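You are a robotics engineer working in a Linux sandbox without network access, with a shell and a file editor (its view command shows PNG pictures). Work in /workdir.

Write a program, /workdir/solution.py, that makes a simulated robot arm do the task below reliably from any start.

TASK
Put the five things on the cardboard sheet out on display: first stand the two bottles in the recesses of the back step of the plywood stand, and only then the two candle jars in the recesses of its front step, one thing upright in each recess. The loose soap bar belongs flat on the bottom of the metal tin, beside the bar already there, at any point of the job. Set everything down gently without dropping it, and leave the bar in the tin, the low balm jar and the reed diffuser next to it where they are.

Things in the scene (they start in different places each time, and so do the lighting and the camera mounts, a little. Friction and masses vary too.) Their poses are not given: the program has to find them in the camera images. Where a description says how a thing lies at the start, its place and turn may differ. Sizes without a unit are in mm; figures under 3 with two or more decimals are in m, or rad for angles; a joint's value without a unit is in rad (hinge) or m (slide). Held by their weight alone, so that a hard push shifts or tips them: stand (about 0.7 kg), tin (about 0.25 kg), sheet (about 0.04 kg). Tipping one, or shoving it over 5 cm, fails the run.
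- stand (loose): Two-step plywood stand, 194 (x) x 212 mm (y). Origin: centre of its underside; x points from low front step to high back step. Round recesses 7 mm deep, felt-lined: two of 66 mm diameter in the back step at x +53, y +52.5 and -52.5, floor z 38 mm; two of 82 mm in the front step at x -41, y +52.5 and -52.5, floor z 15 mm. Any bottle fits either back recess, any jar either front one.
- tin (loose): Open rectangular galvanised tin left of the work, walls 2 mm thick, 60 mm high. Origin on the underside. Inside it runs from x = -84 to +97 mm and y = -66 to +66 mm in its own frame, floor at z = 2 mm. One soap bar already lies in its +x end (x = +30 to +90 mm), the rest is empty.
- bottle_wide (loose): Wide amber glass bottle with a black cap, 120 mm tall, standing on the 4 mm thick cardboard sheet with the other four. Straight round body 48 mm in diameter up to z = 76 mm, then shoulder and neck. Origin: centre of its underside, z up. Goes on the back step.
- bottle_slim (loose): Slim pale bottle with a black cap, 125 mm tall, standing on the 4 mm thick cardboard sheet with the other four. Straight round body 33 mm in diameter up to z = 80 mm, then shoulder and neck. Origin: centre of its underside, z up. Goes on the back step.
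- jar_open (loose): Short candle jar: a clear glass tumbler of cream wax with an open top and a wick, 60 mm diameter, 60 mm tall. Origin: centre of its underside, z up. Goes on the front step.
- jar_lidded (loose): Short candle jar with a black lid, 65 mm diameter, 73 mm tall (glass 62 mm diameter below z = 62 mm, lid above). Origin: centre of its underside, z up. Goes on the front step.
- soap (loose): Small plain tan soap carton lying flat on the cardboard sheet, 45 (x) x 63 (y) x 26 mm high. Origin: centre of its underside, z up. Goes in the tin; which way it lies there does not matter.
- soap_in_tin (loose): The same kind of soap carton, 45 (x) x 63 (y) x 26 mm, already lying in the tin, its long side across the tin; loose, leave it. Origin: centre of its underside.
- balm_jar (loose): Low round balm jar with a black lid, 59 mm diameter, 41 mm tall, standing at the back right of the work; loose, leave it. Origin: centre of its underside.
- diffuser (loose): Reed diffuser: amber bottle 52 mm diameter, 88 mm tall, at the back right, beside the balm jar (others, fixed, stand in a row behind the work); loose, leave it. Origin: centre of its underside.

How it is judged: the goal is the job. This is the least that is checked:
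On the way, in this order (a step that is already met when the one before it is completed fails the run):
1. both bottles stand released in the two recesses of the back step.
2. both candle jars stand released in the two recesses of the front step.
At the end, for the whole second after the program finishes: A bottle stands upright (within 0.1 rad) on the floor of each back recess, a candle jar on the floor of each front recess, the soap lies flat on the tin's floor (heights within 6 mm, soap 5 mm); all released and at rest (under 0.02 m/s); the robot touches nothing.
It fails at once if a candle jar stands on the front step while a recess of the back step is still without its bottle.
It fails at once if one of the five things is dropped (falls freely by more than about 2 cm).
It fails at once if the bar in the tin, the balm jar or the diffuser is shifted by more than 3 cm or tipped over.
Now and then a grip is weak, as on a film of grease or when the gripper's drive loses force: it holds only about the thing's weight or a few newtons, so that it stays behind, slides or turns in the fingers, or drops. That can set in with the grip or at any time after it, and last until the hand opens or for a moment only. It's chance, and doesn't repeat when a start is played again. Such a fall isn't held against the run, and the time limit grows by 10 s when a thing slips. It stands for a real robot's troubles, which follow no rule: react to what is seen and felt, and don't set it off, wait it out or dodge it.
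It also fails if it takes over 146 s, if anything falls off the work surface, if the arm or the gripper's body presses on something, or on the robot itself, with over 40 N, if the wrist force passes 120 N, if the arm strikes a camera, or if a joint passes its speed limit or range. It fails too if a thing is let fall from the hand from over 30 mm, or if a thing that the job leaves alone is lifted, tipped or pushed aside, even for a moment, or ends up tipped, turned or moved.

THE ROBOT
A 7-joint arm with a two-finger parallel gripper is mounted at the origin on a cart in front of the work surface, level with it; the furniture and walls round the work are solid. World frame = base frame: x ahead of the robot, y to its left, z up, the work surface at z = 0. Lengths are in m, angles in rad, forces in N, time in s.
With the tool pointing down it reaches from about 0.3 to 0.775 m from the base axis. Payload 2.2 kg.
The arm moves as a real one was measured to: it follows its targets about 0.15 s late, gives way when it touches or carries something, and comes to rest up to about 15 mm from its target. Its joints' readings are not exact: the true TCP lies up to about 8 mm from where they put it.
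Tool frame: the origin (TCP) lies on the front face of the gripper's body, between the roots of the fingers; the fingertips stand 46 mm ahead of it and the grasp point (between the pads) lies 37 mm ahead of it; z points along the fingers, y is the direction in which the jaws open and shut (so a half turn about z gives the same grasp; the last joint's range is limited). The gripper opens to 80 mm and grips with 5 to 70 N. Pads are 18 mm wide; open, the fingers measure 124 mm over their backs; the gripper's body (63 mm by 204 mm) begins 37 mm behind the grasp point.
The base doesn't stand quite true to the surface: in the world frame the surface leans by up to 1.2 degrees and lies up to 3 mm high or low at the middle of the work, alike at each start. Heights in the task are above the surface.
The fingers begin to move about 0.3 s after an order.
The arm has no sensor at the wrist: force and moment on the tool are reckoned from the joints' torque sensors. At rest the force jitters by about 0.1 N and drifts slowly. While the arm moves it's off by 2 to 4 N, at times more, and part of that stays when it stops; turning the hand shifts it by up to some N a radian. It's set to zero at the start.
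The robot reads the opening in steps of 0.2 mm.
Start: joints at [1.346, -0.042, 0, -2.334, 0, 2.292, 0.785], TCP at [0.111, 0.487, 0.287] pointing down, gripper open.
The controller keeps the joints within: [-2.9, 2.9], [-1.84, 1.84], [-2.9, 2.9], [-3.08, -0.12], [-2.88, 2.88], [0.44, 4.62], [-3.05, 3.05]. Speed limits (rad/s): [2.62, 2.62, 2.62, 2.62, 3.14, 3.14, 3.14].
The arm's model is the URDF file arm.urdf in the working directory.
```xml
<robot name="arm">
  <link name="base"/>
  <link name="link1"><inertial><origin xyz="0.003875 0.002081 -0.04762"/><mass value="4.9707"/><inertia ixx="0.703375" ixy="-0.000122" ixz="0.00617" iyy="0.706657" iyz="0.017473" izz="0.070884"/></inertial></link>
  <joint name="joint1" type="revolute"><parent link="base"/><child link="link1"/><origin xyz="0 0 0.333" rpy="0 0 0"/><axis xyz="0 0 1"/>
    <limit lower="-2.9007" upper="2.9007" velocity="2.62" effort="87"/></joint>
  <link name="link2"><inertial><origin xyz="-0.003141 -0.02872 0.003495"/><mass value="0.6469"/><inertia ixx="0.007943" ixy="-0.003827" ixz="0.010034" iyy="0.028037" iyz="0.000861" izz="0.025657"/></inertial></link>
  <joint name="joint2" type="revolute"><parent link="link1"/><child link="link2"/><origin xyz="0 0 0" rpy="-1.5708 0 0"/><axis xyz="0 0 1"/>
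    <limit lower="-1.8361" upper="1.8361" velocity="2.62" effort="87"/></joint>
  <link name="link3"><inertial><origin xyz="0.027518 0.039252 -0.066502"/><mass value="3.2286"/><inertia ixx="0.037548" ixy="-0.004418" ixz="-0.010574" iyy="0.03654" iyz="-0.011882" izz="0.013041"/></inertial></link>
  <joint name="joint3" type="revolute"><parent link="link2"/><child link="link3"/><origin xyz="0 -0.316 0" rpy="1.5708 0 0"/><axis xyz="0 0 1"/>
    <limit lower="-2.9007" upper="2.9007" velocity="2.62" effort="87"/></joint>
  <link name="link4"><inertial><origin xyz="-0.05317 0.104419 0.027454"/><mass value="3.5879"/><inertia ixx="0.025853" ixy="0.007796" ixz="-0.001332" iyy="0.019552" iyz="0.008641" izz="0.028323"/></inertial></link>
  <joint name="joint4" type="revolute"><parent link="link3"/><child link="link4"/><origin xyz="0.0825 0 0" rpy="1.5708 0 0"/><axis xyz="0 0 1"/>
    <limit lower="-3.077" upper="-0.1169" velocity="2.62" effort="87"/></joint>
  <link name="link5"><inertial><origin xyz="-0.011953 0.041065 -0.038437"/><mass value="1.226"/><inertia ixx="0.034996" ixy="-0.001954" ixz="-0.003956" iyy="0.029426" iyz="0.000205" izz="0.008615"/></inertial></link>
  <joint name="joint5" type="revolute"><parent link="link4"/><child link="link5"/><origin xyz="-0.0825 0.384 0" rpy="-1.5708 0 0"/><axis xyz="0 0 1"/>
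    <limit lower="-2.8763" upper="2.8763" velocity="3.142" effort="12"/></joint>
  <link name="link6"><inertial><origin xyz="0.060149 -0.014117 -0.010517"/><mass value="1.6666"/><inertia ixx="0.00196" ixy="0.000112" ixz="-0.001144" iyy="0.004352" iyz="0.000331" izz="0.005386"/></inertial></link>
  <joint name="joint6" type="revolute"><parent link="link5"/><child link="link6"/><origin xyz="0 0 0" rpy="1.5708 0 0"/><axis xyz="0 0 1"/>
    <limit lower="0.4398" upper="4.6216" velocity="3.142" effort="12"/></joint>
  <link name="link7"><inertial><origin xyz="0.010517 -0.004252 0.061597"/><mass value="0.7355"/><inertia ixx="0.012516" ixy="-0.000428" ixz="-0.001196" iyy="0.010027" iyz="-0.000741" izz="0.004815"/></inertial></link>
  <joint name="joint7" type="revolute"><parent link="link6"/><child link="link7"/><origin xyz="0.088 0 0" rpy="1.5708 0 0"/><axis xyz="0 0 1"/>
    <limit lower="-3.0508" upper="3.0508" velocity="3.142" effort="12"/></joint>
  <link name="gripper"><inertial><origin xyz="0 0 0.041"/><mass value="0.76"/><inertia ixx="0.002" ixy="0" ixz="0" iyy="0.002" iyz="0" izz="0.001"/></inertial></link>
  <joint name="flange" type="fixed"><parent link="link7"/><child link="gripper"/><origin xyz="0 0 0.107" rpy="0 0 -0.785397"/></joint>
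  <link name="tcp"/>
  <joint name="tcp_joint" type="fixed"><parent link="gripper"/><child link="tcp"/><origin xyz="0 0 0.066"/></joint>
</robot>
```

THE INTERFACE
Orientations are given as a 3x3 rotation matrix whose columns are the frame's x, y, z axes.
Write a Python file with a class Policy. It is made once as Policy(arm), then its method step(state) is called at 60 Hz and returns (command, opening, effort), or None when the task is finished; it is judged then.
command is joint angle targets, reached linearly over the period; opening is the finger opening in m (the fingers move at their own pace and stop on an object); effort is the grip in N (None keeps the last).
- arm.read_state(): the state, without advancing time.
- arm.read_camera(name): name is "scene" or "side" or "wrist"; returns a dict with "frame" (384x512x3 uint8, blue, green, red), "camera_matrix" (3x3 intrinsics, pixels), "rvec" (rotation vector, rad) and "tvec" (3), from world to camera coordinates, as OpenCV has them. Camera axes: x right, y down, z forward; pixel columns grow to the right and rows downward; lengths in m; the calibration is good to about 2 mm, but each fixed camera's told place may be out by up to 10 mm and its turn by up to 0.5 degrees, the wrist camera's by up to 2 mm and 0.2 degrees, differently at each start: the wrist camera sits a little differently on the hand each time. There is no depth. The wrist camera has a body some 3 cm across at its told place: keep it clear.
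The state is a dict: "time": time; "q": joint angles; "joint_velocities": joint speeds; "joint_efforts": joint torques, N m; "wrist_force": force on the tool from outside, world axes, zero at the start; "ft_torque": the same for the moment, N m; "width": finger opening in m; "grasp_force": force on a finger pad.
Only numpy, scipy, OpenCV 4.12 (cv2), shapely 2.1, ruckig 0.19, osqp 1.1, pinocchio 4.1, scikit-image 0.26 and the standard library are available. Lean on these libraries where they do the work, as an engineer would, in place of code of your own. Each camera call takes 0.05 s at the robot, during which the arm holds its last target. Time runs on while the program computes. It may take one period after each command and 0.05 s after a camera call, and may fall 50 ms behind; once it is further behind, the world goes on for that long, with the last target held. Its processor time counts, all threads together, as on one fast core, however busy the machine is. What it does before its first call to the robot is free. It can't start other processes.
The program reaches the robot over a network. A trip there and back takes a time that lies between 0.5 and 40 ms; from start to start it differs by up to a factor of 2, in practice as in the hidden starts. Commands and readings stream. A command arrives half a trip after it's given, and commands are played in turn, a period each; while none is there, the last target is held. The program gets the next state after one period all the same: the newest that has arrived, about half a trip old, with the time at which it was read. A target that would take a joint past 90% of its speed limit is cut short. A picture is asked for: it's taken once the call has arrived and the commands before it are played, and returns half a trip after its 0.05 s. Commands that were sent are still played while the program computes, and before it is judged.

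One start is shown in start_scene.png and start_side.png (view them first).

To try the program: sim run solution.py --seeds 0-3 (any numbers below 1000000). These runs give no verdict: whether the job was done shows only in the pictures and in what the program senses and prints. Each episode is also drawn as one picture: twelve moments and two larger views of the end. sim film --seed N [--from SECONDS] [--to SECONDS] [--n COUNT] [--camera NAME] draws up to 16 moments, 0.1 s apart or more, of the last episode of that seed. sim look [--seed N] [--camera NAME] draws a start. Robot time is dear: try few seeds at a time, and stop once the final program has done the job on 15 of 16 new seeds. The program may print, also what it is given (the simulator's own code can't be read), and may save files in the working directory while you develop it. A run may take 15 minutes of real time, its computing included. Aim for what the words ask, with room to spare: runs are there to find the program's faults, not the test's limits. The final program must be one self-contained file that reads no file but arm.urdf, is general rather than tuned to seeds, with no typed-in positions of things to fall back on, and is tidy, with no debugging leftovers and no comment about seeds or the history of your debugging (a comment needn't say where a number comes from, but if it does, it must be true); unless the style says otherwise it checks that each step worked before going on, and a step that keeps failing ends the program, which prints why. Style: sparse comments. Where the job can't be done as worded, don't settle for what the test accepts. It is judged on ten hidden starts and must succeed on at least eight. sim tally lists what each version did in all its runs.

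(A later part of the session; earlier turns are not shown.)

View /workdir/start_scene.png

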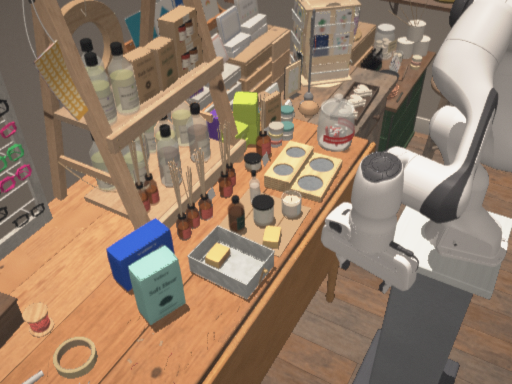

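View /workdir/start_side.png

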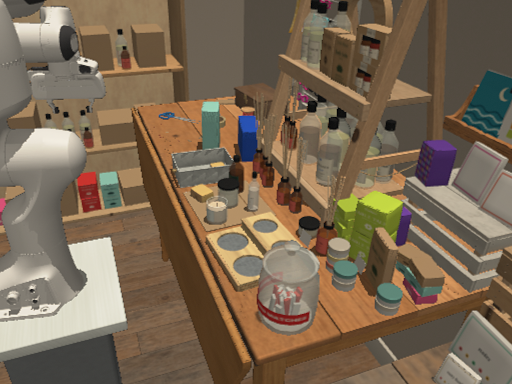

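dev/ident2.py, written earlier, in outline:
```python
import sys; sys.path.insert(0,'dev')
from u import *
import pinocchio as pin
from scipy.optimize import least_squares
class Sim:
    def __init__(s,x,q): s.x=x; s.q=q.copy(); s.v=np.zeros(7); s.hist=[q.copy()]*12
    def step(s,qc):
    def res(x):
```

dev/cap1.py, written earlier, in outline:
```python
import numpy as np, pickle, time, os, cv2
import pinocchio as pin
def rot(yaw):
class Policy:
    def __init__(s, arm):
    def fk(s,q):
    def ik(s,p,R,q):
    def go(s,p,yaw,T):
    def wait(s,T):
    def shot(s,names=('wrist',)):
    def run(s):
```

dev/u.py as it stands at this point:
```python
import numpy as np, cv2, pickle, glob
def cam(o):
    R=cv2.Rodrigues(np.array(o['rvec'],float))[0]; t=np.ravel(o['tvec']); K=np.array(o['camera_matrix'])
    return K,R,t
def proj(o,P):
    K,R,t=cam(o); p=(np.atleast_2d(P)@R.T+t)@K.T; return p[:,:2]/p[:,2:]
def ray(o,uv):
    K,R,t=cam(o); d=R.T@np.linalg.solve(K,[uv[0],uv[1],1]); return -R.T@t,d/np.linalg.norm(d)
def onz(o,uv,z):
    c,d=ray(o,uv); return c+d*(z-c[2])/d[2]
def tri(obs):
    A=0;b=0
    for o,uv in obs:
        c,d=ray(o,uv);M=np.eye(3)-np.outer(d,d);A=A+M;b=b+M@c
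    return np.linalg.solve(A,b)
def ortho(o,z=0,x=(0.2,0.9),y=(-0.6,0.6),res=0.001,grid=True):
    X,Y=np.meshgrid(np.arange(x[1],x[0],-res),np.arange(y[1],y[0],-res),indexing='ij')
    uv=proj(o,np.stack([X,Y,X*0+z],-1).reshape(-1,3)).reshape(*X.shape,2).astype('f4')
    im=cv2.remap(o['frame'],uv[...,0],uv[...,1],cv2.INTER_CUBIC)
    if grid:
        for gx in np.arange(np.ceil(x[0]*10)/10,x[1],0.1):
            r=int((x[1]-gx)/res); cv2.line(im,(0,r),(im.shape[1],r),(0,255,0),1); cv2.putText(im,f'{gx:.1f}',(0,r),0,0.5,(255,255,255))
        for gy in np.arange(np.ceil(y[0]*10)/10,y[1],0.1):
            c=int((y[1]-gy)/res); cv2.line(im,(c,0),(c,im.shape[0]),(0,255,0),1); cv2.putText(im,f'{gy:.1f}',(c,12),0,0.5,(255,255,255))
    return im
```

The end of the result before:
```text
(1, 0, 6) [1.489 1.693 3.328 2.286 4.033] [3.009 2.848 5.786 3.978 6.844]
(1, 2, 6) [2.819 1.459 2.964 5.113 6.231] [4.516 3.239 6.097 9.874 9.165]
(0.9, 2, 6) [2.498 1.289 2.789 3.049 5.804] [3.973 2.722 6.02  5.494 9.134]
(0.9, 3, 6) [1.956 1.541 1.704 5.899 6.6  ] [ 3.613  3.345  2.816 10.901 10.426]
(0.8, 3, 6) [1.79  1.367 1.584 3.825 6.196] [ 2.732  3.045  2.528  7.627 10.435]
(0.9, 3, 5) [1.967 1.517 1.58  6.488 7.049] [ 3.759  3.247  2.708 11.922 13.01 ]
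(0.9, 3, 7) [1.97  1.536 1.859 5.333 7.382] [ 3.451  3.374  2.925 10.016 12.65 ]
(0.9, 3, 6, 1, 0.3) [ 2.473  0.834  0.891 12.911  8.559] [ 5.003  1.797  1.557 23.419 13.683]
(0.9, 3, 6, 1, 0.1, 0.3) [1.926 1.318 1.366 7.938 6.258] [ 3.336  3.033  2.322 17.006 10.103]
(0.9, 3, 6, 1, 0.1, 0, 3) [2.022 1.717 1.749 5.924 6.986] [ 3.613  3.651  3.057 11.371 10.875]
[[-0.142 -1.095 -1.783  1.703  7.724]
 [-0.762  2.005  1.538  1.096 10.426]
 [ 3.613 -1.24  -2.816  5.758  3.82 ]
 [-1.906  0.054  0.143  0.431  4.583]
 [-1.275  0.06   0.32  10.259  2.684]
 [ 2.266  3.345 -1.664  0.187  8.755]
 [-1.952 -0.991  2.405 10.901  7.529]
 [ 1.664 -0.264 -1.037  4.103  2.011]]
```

```bash
cd /workdir; cat > dev/tune.py <<'E'
import sys; sys.path.insert(0,'dev')
from ident2 import *
from cap1 import Policy, rot
from collections import deque
X=np.array([691.484, 27.458, 25.42, 3.282, 1.124, 1.317, 0.907, 0.815, 0.8, 1.253, 0.83, 0.0, 1.497, 0.0, -0.789, 0.0, -0.231, 0.0, 5.234, 1.0, 1.065])
P=Policy(None)
def run(ff,ki,ke,af=1,lag=6,v0=.1,net=1,vf=1,fs=1):
    q=P.ik(np.array([.49,.2,.35]),rot(np.pi),np.array([.3,0,0,-2,0,2,-2.])); P.q=q;P.p=np.array([.49,.2,.35]);P.yaw=np.pi
    X2=X.copy(); X2[4:11]*=fs
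    s=Sim(X2,q); I=np.zeros(7); dr=np.zeros(7); H=deque([q]*40,40); meas=deque([q]*5,5); out=[];dev=[]
    for p,yaw,T in [((.5,0,.3),3.14,1.2),((.43,-.07,.22),3.4,1),((.432,-.072,.16),3.4,1),((.432,-.072,.145),3.4,.6),((.432,-.072,.22),3.4,.8),((.58,.2,.22),3.1,1.8),((.58,.2,.19),3.1,.7),((.58,.2,.18),3.1,.7)]:
        mx=0
        for g in (P.go(p,yaw,T),P.wait(.4)):
          for _ in g:
            dq=P.q-H[-1]; H.append(P.q); acc=(H[-1]-2*H[-2]+H[-3])*3600
            J=pin.computeFrameJacobian(m,d,P.q,f,pin.LOCAL_WORLD_ALIGNED)
            K=np.diag(Kq)+J.T@np.diag([700]*3+[25]*3)@J
            qm=meas[-1-net]; e=H[-1-lag]-qm
            sp=np.abs(H[-1]-H[-1-2*lag]).max()*30/lag
            I+=ki*e/60/(1+(sp/v0)**2)
            dr=np.clip(dr+(dq+ke*e/60)/.003,-1,1)
            u=P.q+I+np.linalg.solve(K,ff*dr*np.array([1.1,1.3,.9,.8,.8,1.2,.8])+vf*(np.diag(Kd)+J.T@np.diag([25]*3+[3.2]*3)@J)@dq*60-np.array([0,1.4,0,-.75,0,-.2,0])+af*pin.crba(m,d,P.q)@acc)
            meas.append(s.step(u))
            mx=max(mx,np.linalg.norm(P.fk(s.q).translation[:2]-P.fk(H[-1-lag]).translation[:2]))
        Tm=P.fk(s.q); out.append(np.r_[(Tm.translation-P.p)*1000,np.linalg.norm(pin.log3(Tm.rotation@rot(yaw).T)[:2])*1000,mx*1000])
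    return np.array(out)
for a in [(1,0,0),(.9,0,0),(.9,1,0),(.9,1,1),(.9,1,2),(.8,1,2),(.8,2,2),(.8,2,4),(.8,2,2,1,7),(.8,2,2,1,6,.1,3),(.8,2,2,1,6,.1,1,1,.8),(.8,2,2,1,6,.1,1,1,1.25)]:
    o=run(*a); print(a,np.sqrt((o**2).mean(0)),np.abs(o).max(0))
E
python3 dev/tune.py
```

```text
(1, 0, 0) [0.439 0.774 0.585 2.003 1.906] [0.814 1.106 0.766 3.026 3.189]
(0.9, 0, 0) [0.344 0.439 0.249 0.802 1.561] [0.679 0.754 0.347 1.325 2.792]
(0.9, 1, 0) [0.315 1.069 0.46  0.605 2.174] [0.453 1.796 0.639 1.292 4.103]
(0.9, 1, 1) [0.262 0.784 0.451 0.594 2.   ] [0.469 1.447 0.628 1.332 3.789]
(0.9, 1, 2) [0.269 0.501 0.449 0.595 1.767] [0.47  0.864 0.613 1.34  3.217]
(0.8, 1, 2) [0.391 0.399 0.314 2.056 1.678] [0.644 0.725 0.639 3.602 2.728]
(0.8, 2, 2) [0.491 0.62  0.396 1.575 1.975] [0.86  1.094 0.609 2.85  3.381]
(0.8, 2, 4) [0.435 0.359 0.426 1.661 1.81 ] [0.712 0.464 0.69  2.865 2.979]
(0.8, 2, 2, 1, 7) [0.514 0.417 0.267 1.599 4.366] [0.899 0.758 0.468 2.97  8.262]
(0.8, 2, 2, 1, 6, 0.1, 3) [0.54  0.808 0.779 1.605 2.088] [0.888 1.42  1.274 2.746 3.325]
(0.8, 2, 2, 1, 6, 0.1, 1, 1, 0.8) [0.416 0.867 0.999 1.535 2.396] [0.777 2.05  1.709 3.195 4.808]
(0.8, 2, 2, 1, 6, 0.1, 1, 1, 1.25) [1.228 0.459 1.224 4.214 2.271] [2.124 0.766 2.346 8.456 3.667]
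```

```bash
cd /workdir; cat > dev/motion.py <<'E'
from collections import deque
import cv2
import numpy as np
import pinocchio as pin
import ruckig

DT = 1 / 60


def tool_rotation(yaw, pitch=0.0):
    return pin.rpy.rpyToMatrix(np.pi, pitch, yaw)


class Servo:
    """Turns tool poses (x, y, z, yaw, pitch) into joint targets for the soft, sticky arm."""

    STIFF_JOINT = np.diag([40, 30, 50, 25, 35, 25, 10.0])
    DAMP_JOINT = np.diag([4, 6, 5, 5, 3, 2, 1.0])
    STIFF_TOOL = np.diag([700] * 3 + [25.0] * 3)
    DAMP_TOOL = np.diag([25] * 3 + [3.2] * 3)
    FRICTION = 0.85 * np.array([1.1, 1.3, 0.9, 0.8, 0.8, 1.2, 0.8])
    BIAS = np.array([0, -1.4, 0, 0.75, 0, 0.2, 0])
    LAG = 6

    def __init__(self):
        self.model = pin.buildModelFromUrdf("arm.urdf")
        self.data = self.model.createData()
        self.tcp = self.model.getFrameId("tcp")
        self.trim, self.sense = np.zeros(7), np.zeros(7)
        self.past = deque(maxlen=2 * self.LAG + 1)

    def forward(self, q):
        pin.framesForwardKinematics(self.model, self.data, q)
        return self.data.oMf[self.tcp].copy()

    def jacobian(self, q):
        return pin.computeFrameJacobian(self.model, self.data, q, self.tcp, pin.LOCAL_WORLD_ALIGNED)

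    def inverse(self, pose, q):
        rotation = tool_rotation(*pose[3:])
        for _ in range(30):
            at = self.forward(q)
            error = np.r_[pose[:3] - at.translation, pin.log3(rotation @ at.rotation.T), -q[2]]
            if np.abs(error).max() < 1e-7:
                break
            q = q + np.linalg.solve(np.vstack([self.jacobian(q), np.eye(7)[2]]), error)
        return q

    def command(self, pose, measured, trimming):
        past = self.past
        q = self.inverse(pose, past[-1] if past else measured)
        past.extend([q] * (1 if past else past.maxlen))
        stride = q - past[-2]
        if trimming:
            error = past[-1 - self.LAG] - measured
            speed = np.abs(q - past[0]).max() / (2 * self.LAG * DT)
            self.trim += 1.5 * error * DT / (1 + (speed / 0.1) ** 2)
            self.sense += 3 * error * DT / 0.003
        self.sense = np.clip(self.sense + stride / 0.003, -1, 1)
        jac = self.jacobian(q)
        torque = (self.BIAS + self.FRICTION * self.sense
                  + (self.DAMP_JOINT + jac.T @ self.DAMP_TOOL @ jac) @ stride / DT
                  + pin.crba(self.model, self.data, q) @ (q - 2 * past[-2] + past[-3]) / DT**2)
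        return q + self.trim + np.linalg.solve(self.STIFF_JOINT + jac.T @ self.STIFF_TOOL @ jac, torque)
E
cat dev/motion.py > dev/cap2.py; cat >> dev/cap2.py <<'E'
import pickle,time
class Policy:
    def __init__(s, arm):
        s.arm=arm; s.servo=Servo(); s.g=s.run(); s.log=[]; s.shots=[]; s.op=0.08
        s.otg=ruckig.Ruckig(5,DT); s.inp=ruckig.InputParameter(5); s.out=ruckig.OutputParameter(5)
        s.inp.synchronization=ruckig.Synchronization.Phase
    def go(s,p,v=.35):
        i=s.inp; i.current_position=list(s.pose); i.target_position=list(p)
        i.max_velocity=[v]*3+[1.3,.8]; i.max_acceleration=[.9]*3+[3,2]; i.max_jerk=[5.]*3+[15,10]
        while True:
            r=s.otg.update(i,s.out); s.out.pass_to_input(i); s.pose=np.array(s.out.new_position); yield
            if r!=ruckig.Result.Working: break
    def wait(s,T):
        for i in range(int(T/DT)): yield
    def shot(s):
        o=s.arm.read_camera('wrist'); o['st']=s.arm.read_state(); s.shots.append(o)
        T=s.servo.forward(s.st['q']); print(round(s.st['time'],2),((T.translation-s.pose[:3])*1000).round(1),(pin.log3(T.rotation@tool_rotation(*s.pose[3:]).T)*1000).round(1),s.st['wrist_force'].round(1))
    def run(s):
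        T=s.servo.forward(s.st['q']); s.pose=np.r_[T.translation,np.arctan2(T.rotation[1,0],T.rotation[0,0]),0]
        for p in [(.49,.42,.35),(.49,.27,.35),(.49,.12,.35),(.49,-.03,.35),(.55,-.06,.25),(.49,.02,.23),(.55,.18,.25),(.49,.26,.23)]:
            yield from s.go(p+(np.pi,0)); yield from s.wait(.3); s.shot()
        pickle.dump((s.shots,s.log),open(f'data/c2_{time.time():.3f}.pkl','wb'))
    def step(s, st):
        s.st=st
        try: next(s.g)
        except StopIteration: return None
        u=s.servo.command(s.pose,st['q'],True)
        s.log.append((st,u,s.op,s.servo.past[-1]))
        return u,s.op,20
E
sim run dev/cap2.py --seeds 8-11; sim run dev/cap2.py --seeds 14 | head -3
```

```text
seed 8: ran (12.88 s)
  peaks (forces smoothed over 0.04 s; joint_speed as a share of its limit): {'wrist_N': 1.92, 'joint_speed': 0.6}
  printed:
    2.31 [ 0.6  0.  -0.7] [-0.4  0.5  5.8] [ 8.   3.9 -0.6]
    3.69 [-1.9 -1.7 -0. ] [-1.1  2.  -1.5] [ 8.1  3.9 -0.6]
    5.08 [-0.8 -0.8  0.4] [-0.2  1.  -0.4] [ 8.3  4.9 -0.4]
    6.47 [-0.7 -0.5  0.1] [ 0.1  0.9 -0.1] [ 9.1  3.3 -0.9]
    7.72 [ 1.  -0.4 -2. ] [ 0.2  2.1 -0.4] [7.8 3.1 1.4]
    8.9 [-0.8  1.1  1. ] [ 0.1 -1.7 -1.5] [ 9.   2.6 -0.1]
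    10.32 [ 2.1  2.2 -0.7] [ 0.2 -1.4  0.7] [ 7.3  2.3 -0.6]
    11.5 [-1.2  0.2 -0.5] [-0.1  0.8  0.9] [ 8.6  3.8 -1.4]
seed 9: ran (12.97 s)
  peaks (forces smoothed over 0.04 s; joint_speed as a share of its limit): {'wrist_N': 1.91, 'joint_speed': 0.6}
  printed:
    2.31 [ 0.6  0.  -0.7] [-0.4  0.5  6.6] [-4.2  3.1 -1.9]
    3.71 [-1.9 -1.8 -0. ] [-1.1  2.1 -1.4] [-2.2  3.6 -1.2]
    5.11 [-0.8 -0.9  0.4] [-0.2  1.  -0.3] [-2.9  4.8 -0.4]
    6.5 [-0.8 -0.6  0.1] [ 0.1  0.8 -0. ] [-1.9  3.4 -1.9]
    7.76 [ 1.  -0.5 -2.1] [ 0.2  2.  -0.4] [-3.   3.7 -0.5]
    8.96 [-0.8  1.2  0.9] [ 0.1 -1.8 -1.6] [-1.9  3.5 -0.9]
    10.39 [ 2.   2.4 -0.8] [ 0.2 -1.2  0.9] [-3.1  2.2 -0.9]
    11.58 [-1.3  0.3 -0.5] [-0.2  0.8  0.9] [-2.3  2.4 -0.4]
seed 10: ran (12.95 s)
  peaks (forces smoothed over 0.04 s; joint_speed as a share of its limit): {'wrist_N': 1.91, 'joint_speed': 0.6}
  printed:
    2.31 [ 0.6  0.  -0.7] [-0.4  0.5  6.5] [ 0.2 -1.7 -0.3]
    3.71 [-1.9 -1.8 -0. ] [-1.1  2.  -1.5] [ 2.  -1.5  0.5]
    5.1 [-0.8 -0.9  0.4] [-0.2  1.  -0.4] [ 0.6 -1.6 -0.2]
    6.5 [-0.8 -0.6  0.1] [ 0.1  0.9 -0.1] [ 0.7 -0.6  0.1]
    7.76 [ 1.  -0.5 -2.1] [ 0.3  2.1 -0.4] [ 0.8 -2.6  0.7]
    8.95 [-0.8  1.1  1. ] [ 0.1 -1.8 -1.6] [ 1.2 -3.1  0.9]
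    10.38 [ 2.   2.4 -0.8] [ 0.2 -1.2  0.9] [ 0.8 -2.5 -0.5]
    11.57 [-1.3  0.3 -0.5] [-0.2  0.9  0.9] [ 1.7 -3.5  0.1]
seed 11: ran (13.0 s)
  peaks (forces smoothed over 0.04 s; joint_speed as a share of its limit): {'wrist_N': 1.91, 'joint_speed': 0.6}
  printed:
    2.3 [ 0.6  0.  -0.7] [-0.4  0.5  7.2] [2.  1.2 0.8]
    3.7 [-1.8 -1.9  0. ] [-1.1  2.  -1.5] [2.9 2.7 0.6]
    5.1 [-0.8 -1.1  0.4] [-0.2  1.  -0.3] [2.6 3.1 0.5]
    6.5 [-0.8 -0.8  0.1] [ 0.1  0.9 -0.1] [2.2 2.6 1.2]
    7.77 [ 1.  -0.6 -2.1] [ 0.3  2.1 -0.5] [2.3 0.6 0.9]
    8.97 [-0.8  1.2  0.9] [ 0.1 -1.7 -1.7] [2.1 1.5 0.2]
    10.4 [ 2.   2.6 -0.9] [ 0.2 -1.1  0.9] [3.3 1.1 1.4]
    11.6 [-1.4  0.4 -0.5] [-0.2  0.9  0.9] [3.8 0.7 0.2]
seed 8 drawn, picture: /workdir/pics/film_8_8.png
seed 9 drawn, picture: /workdir/pics/film_8_9.png
seed 10 drawn, picture: /workdir/pics/film_8_10.png
seed 11 drawn, picture: /workdir/pics/film_8_11.png
4 run
seed 14: ran (12.97 s)
  peaks (forces smoothed over 0.04 s; joint_speed as a share of its limit): {'wrist_N': 1.91, 'joint_speed': 0.6}
  printed:
```

```bash
cd /workdir; python3 -c "
import sys; sys.path.insert(0,'dev')
from u import *
fs=sorted(glob.glob('data/c2*'))
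rows=[];r2=[]
for f in fs:
  sh,log=pickle.load(open(f,'rb'))
  rows.append(np.hstack([o['frame'] for o in sh[:4]])); r2.append(np.hstack([o['frame'] for o in sh[4:]]))
cv2.imwrite('/tmp/z.png',np.vstack(rows));cv2.imwrite('/tmp/a.png',np.vstack(r2))
"
```

View /tmp/z.png

View /tmp/a.png

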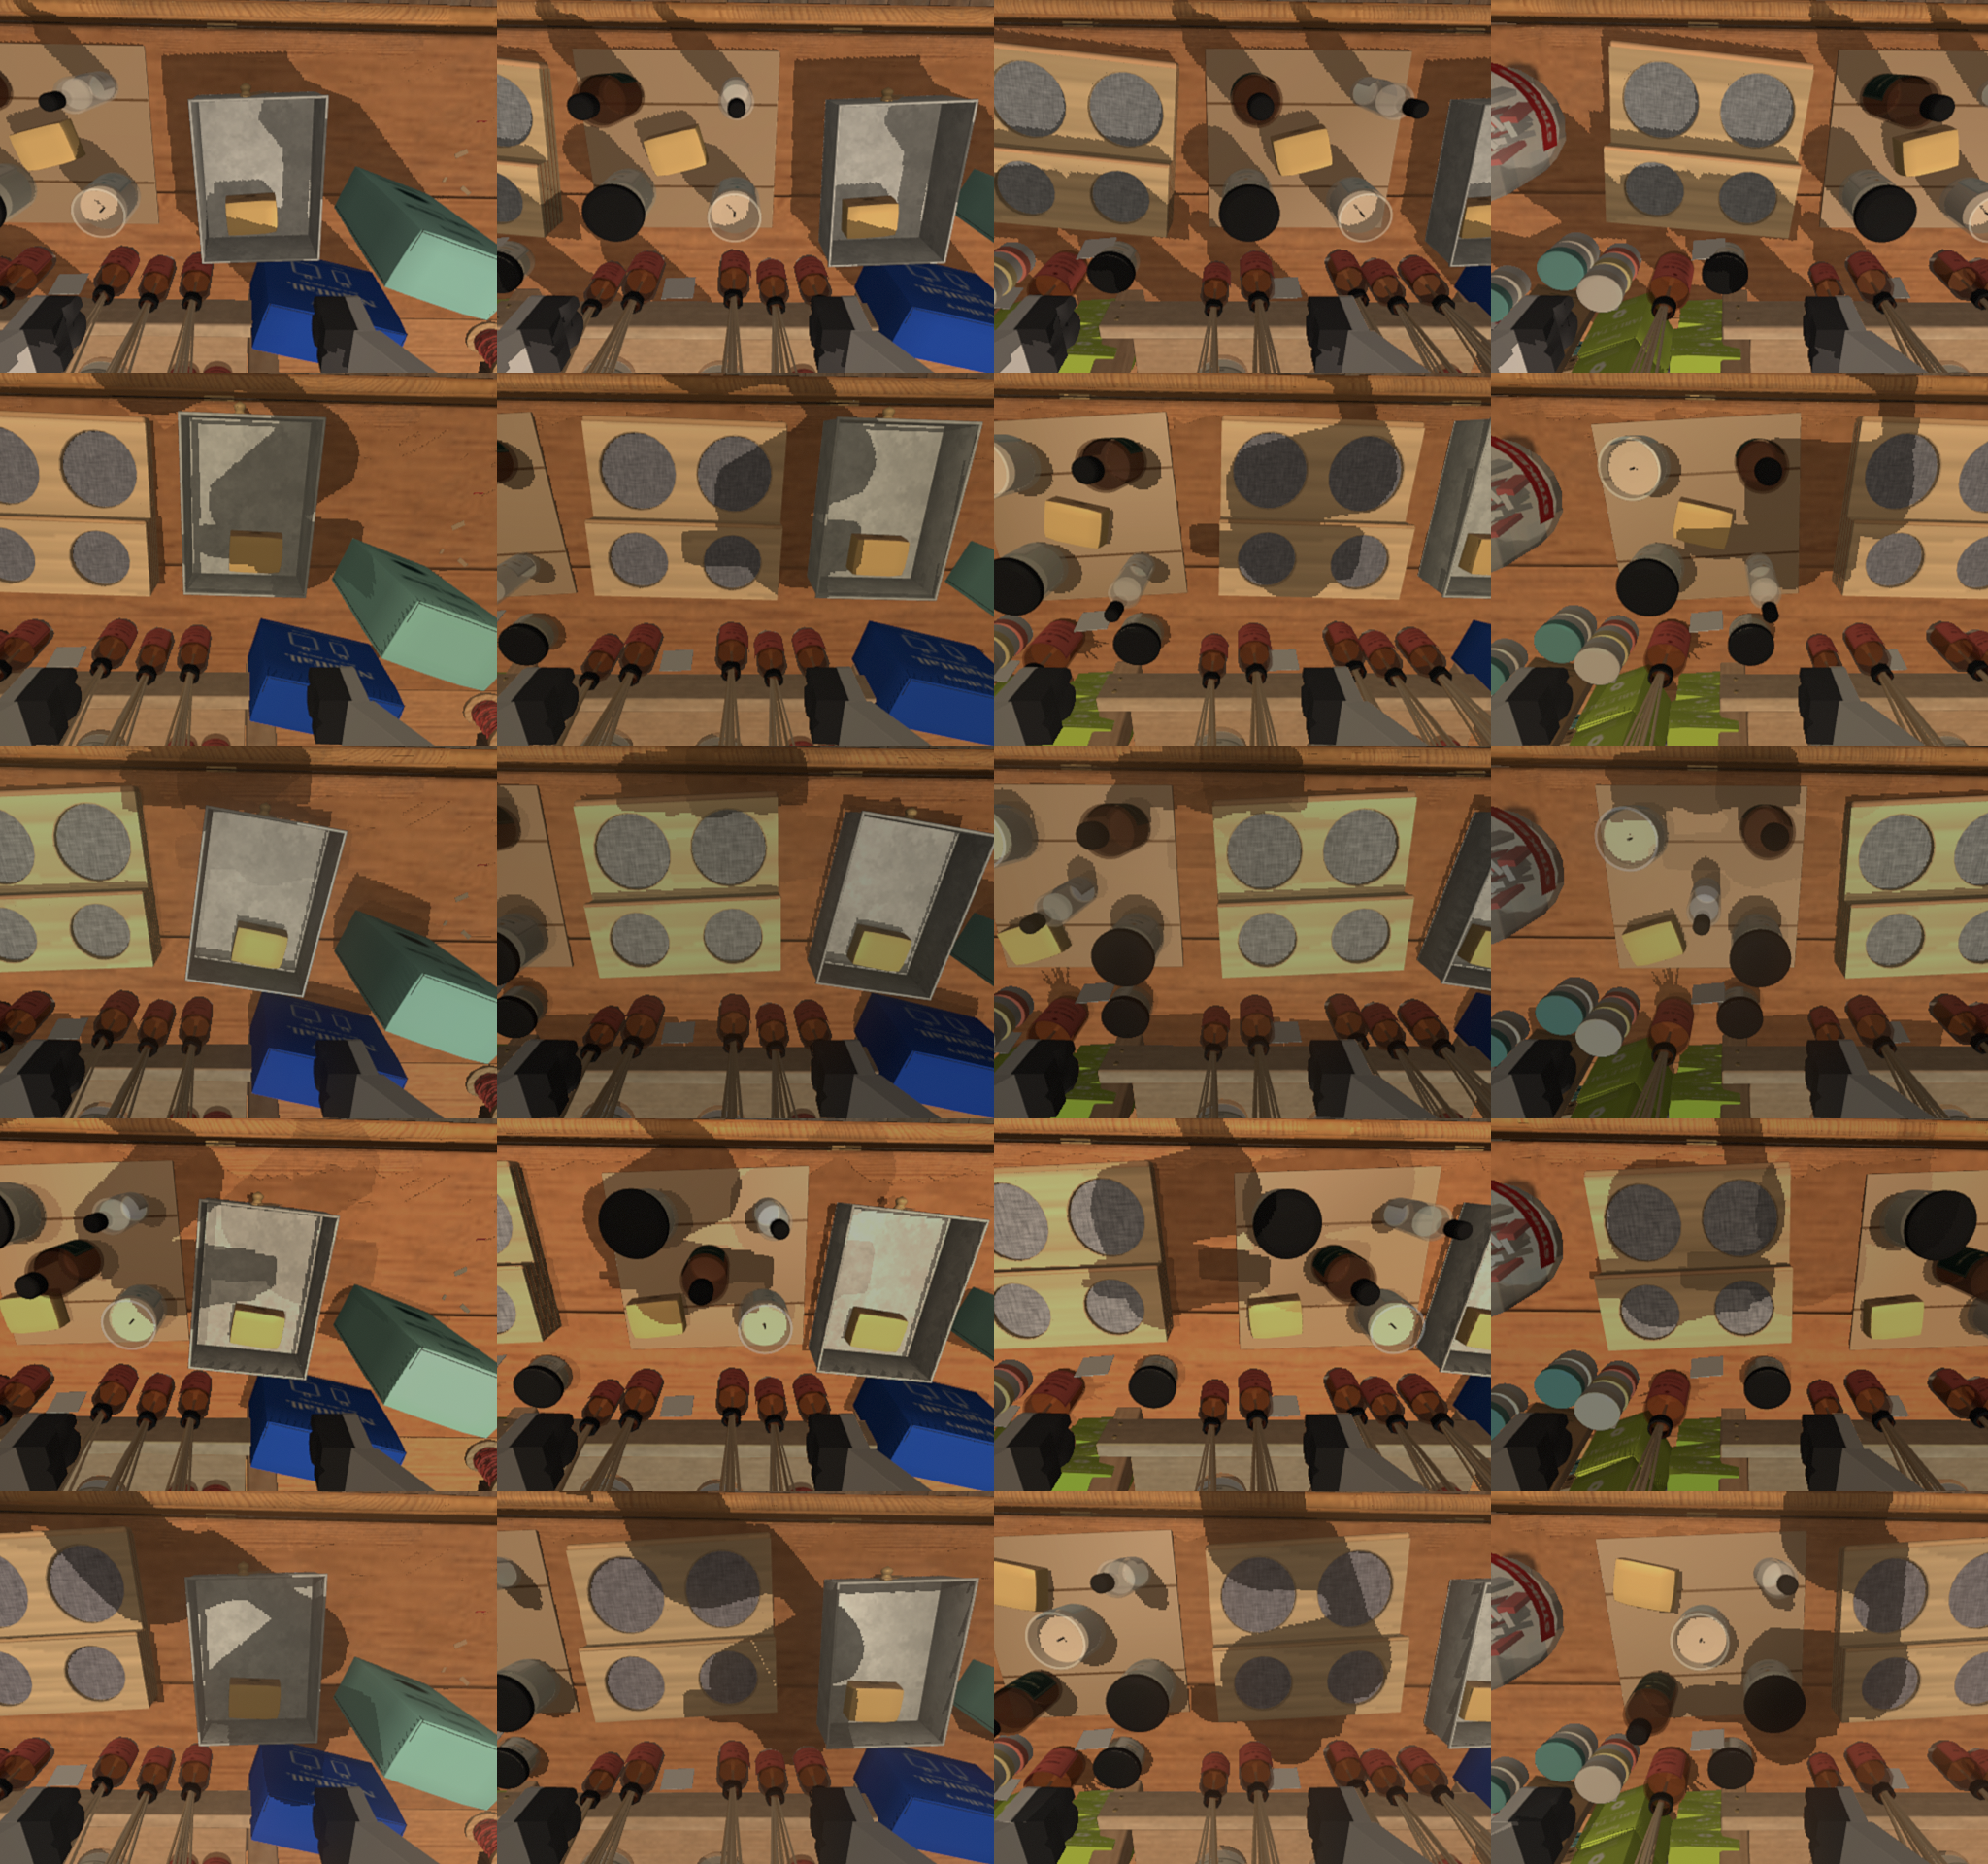

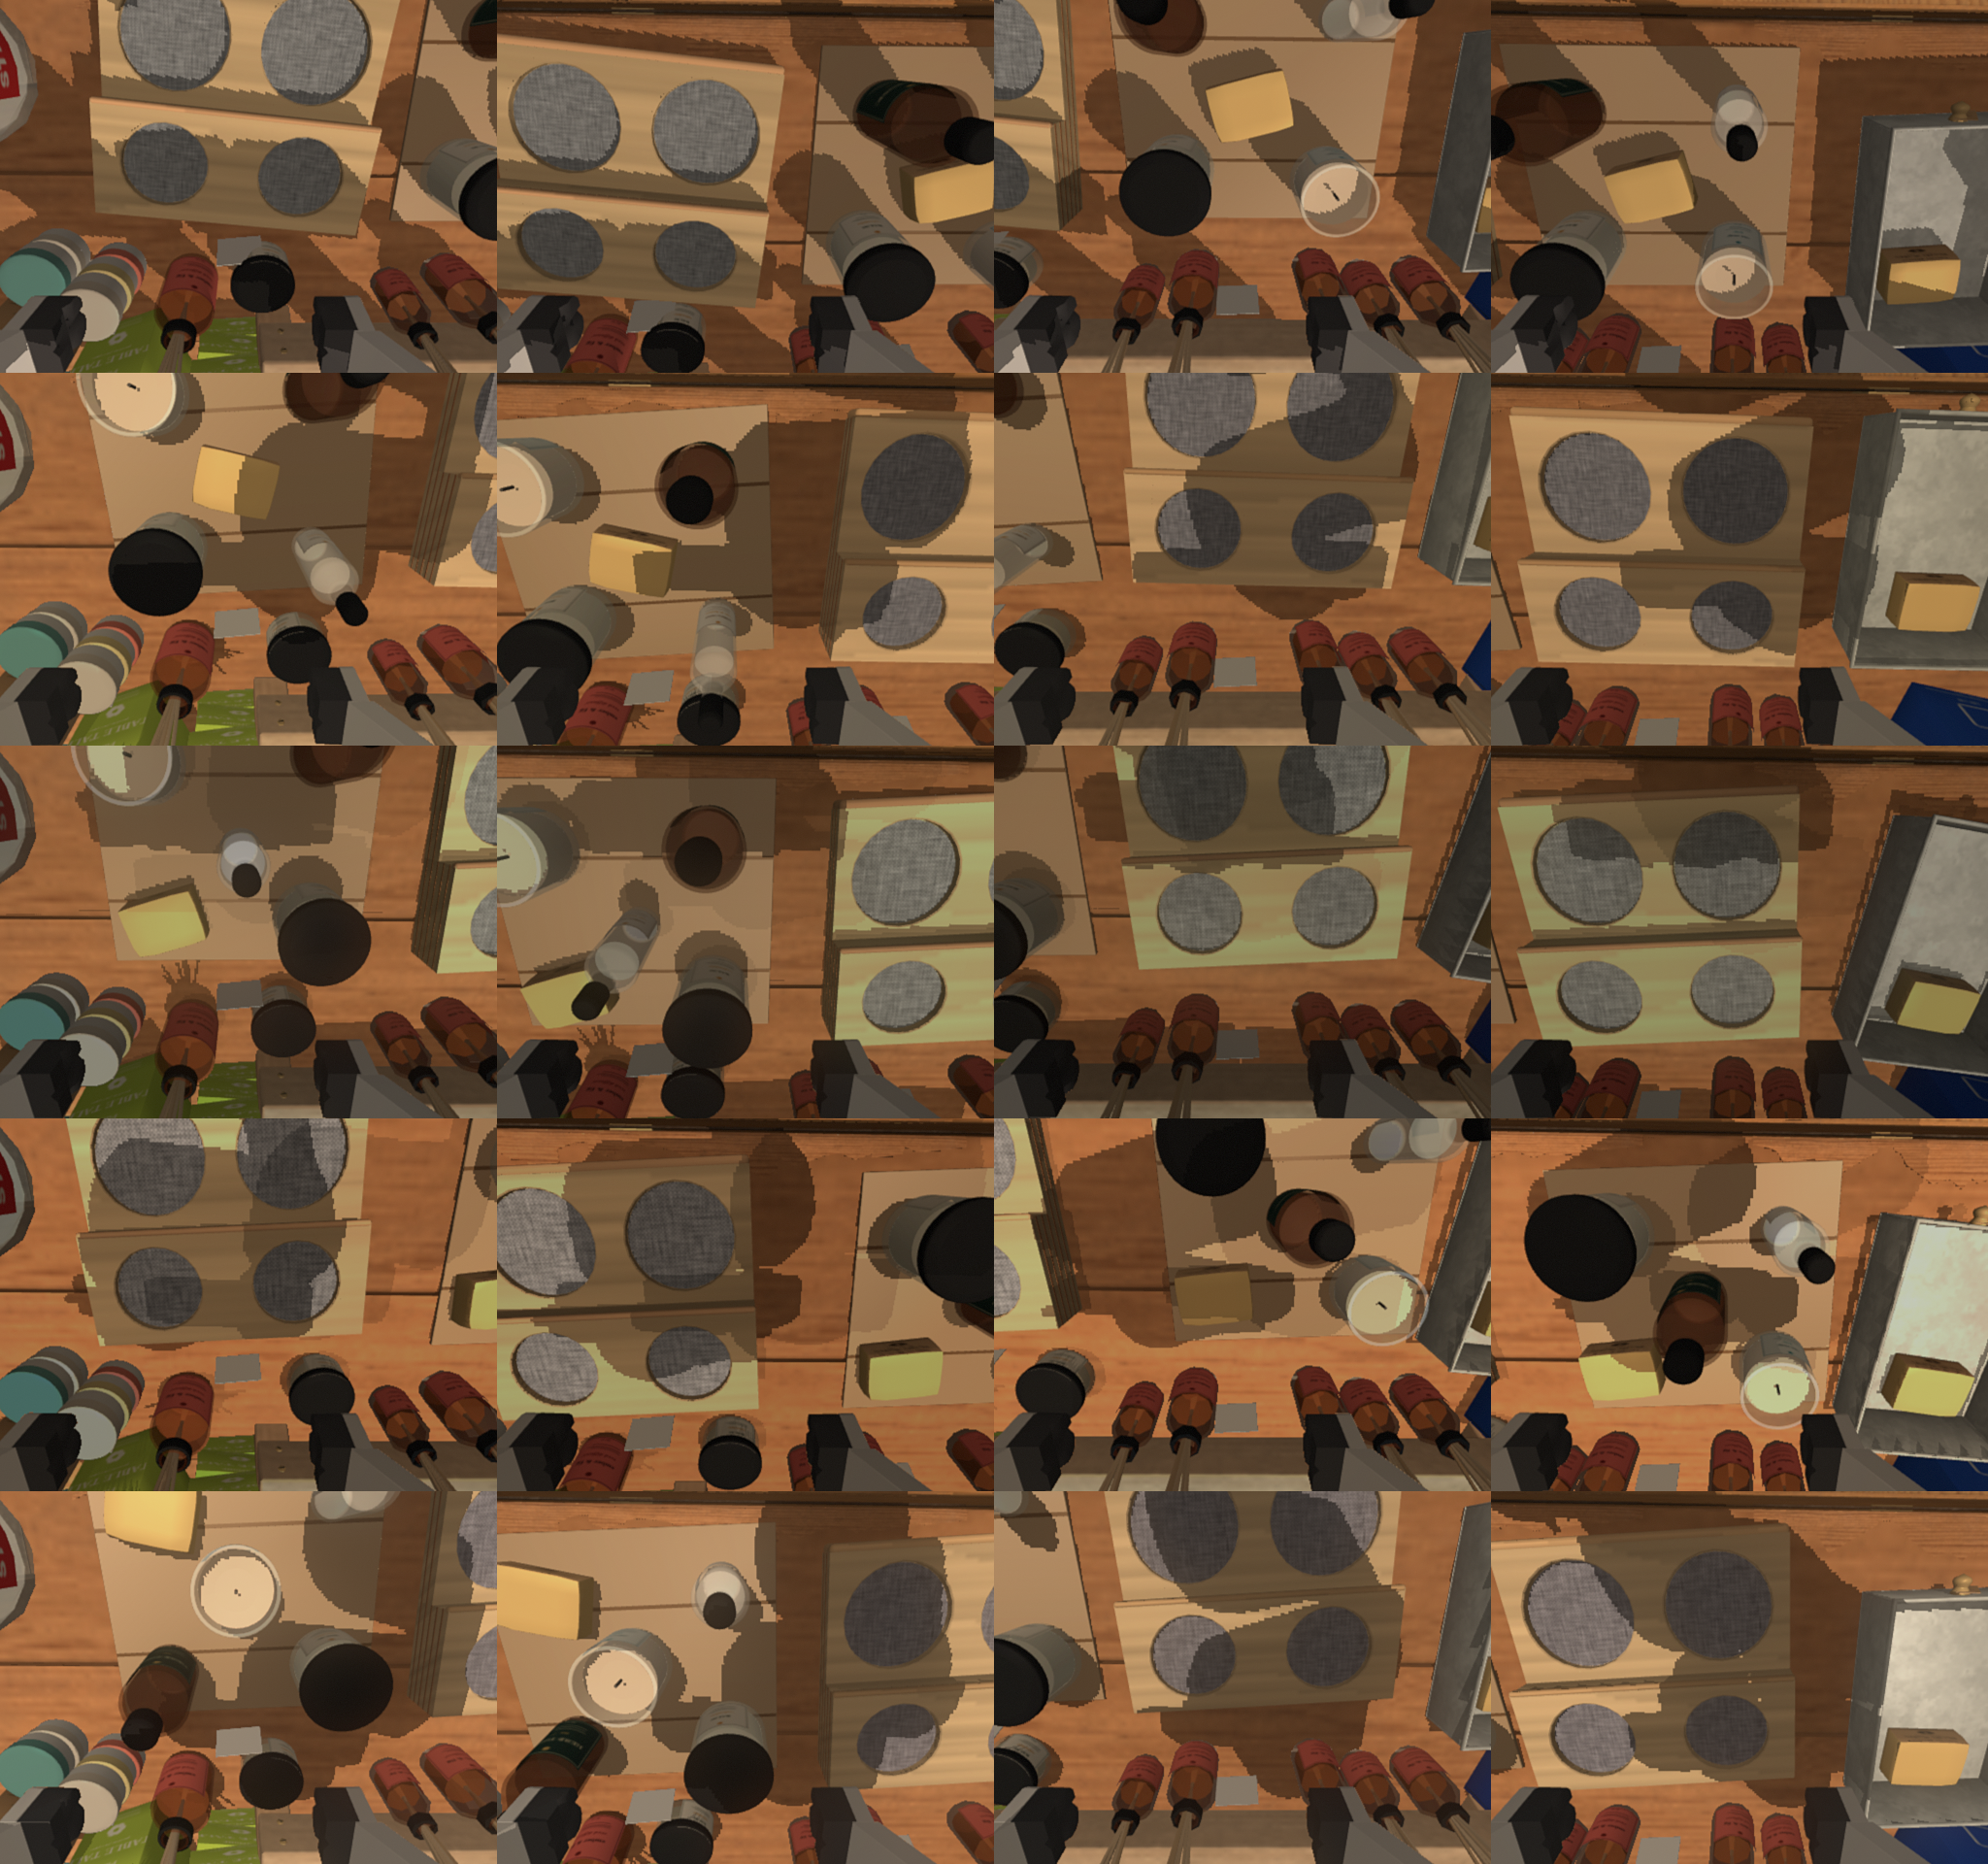

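```bash
cd /workdir; python3 -c "
import sys; sys.path.insert(0,'dev')
from u import *
fs=sorted(glob.glob('data/c2*'))
rows=[]
J=lambda x,a,b: cv2.applyColorMap(np.clip((x-a)/(b-a)*255,0,255).astype('u1'),cv2.COLORMAP_TURBO)
for f,i in zip(fs,(1,3,3,1,3)):
  sh,log=pickle.load(open(f,'rb'))
  im=sh[i]['frame']; L=np.log(cv2.GaussianBlur(im.astype('f4'),(0,0),.7)+4)
  a=L[...,1]-L[...,0]; b=L[...,2]-L[...,1]
  rows.append(np.hstack([im,J(a,-.1,.8),J(b,-.1,.8),J(L[...,2],2,5.5)]))
cv2.imwrite('/tmp/z.png',np.vstack(rows))
"
```

View /tmp/z.png

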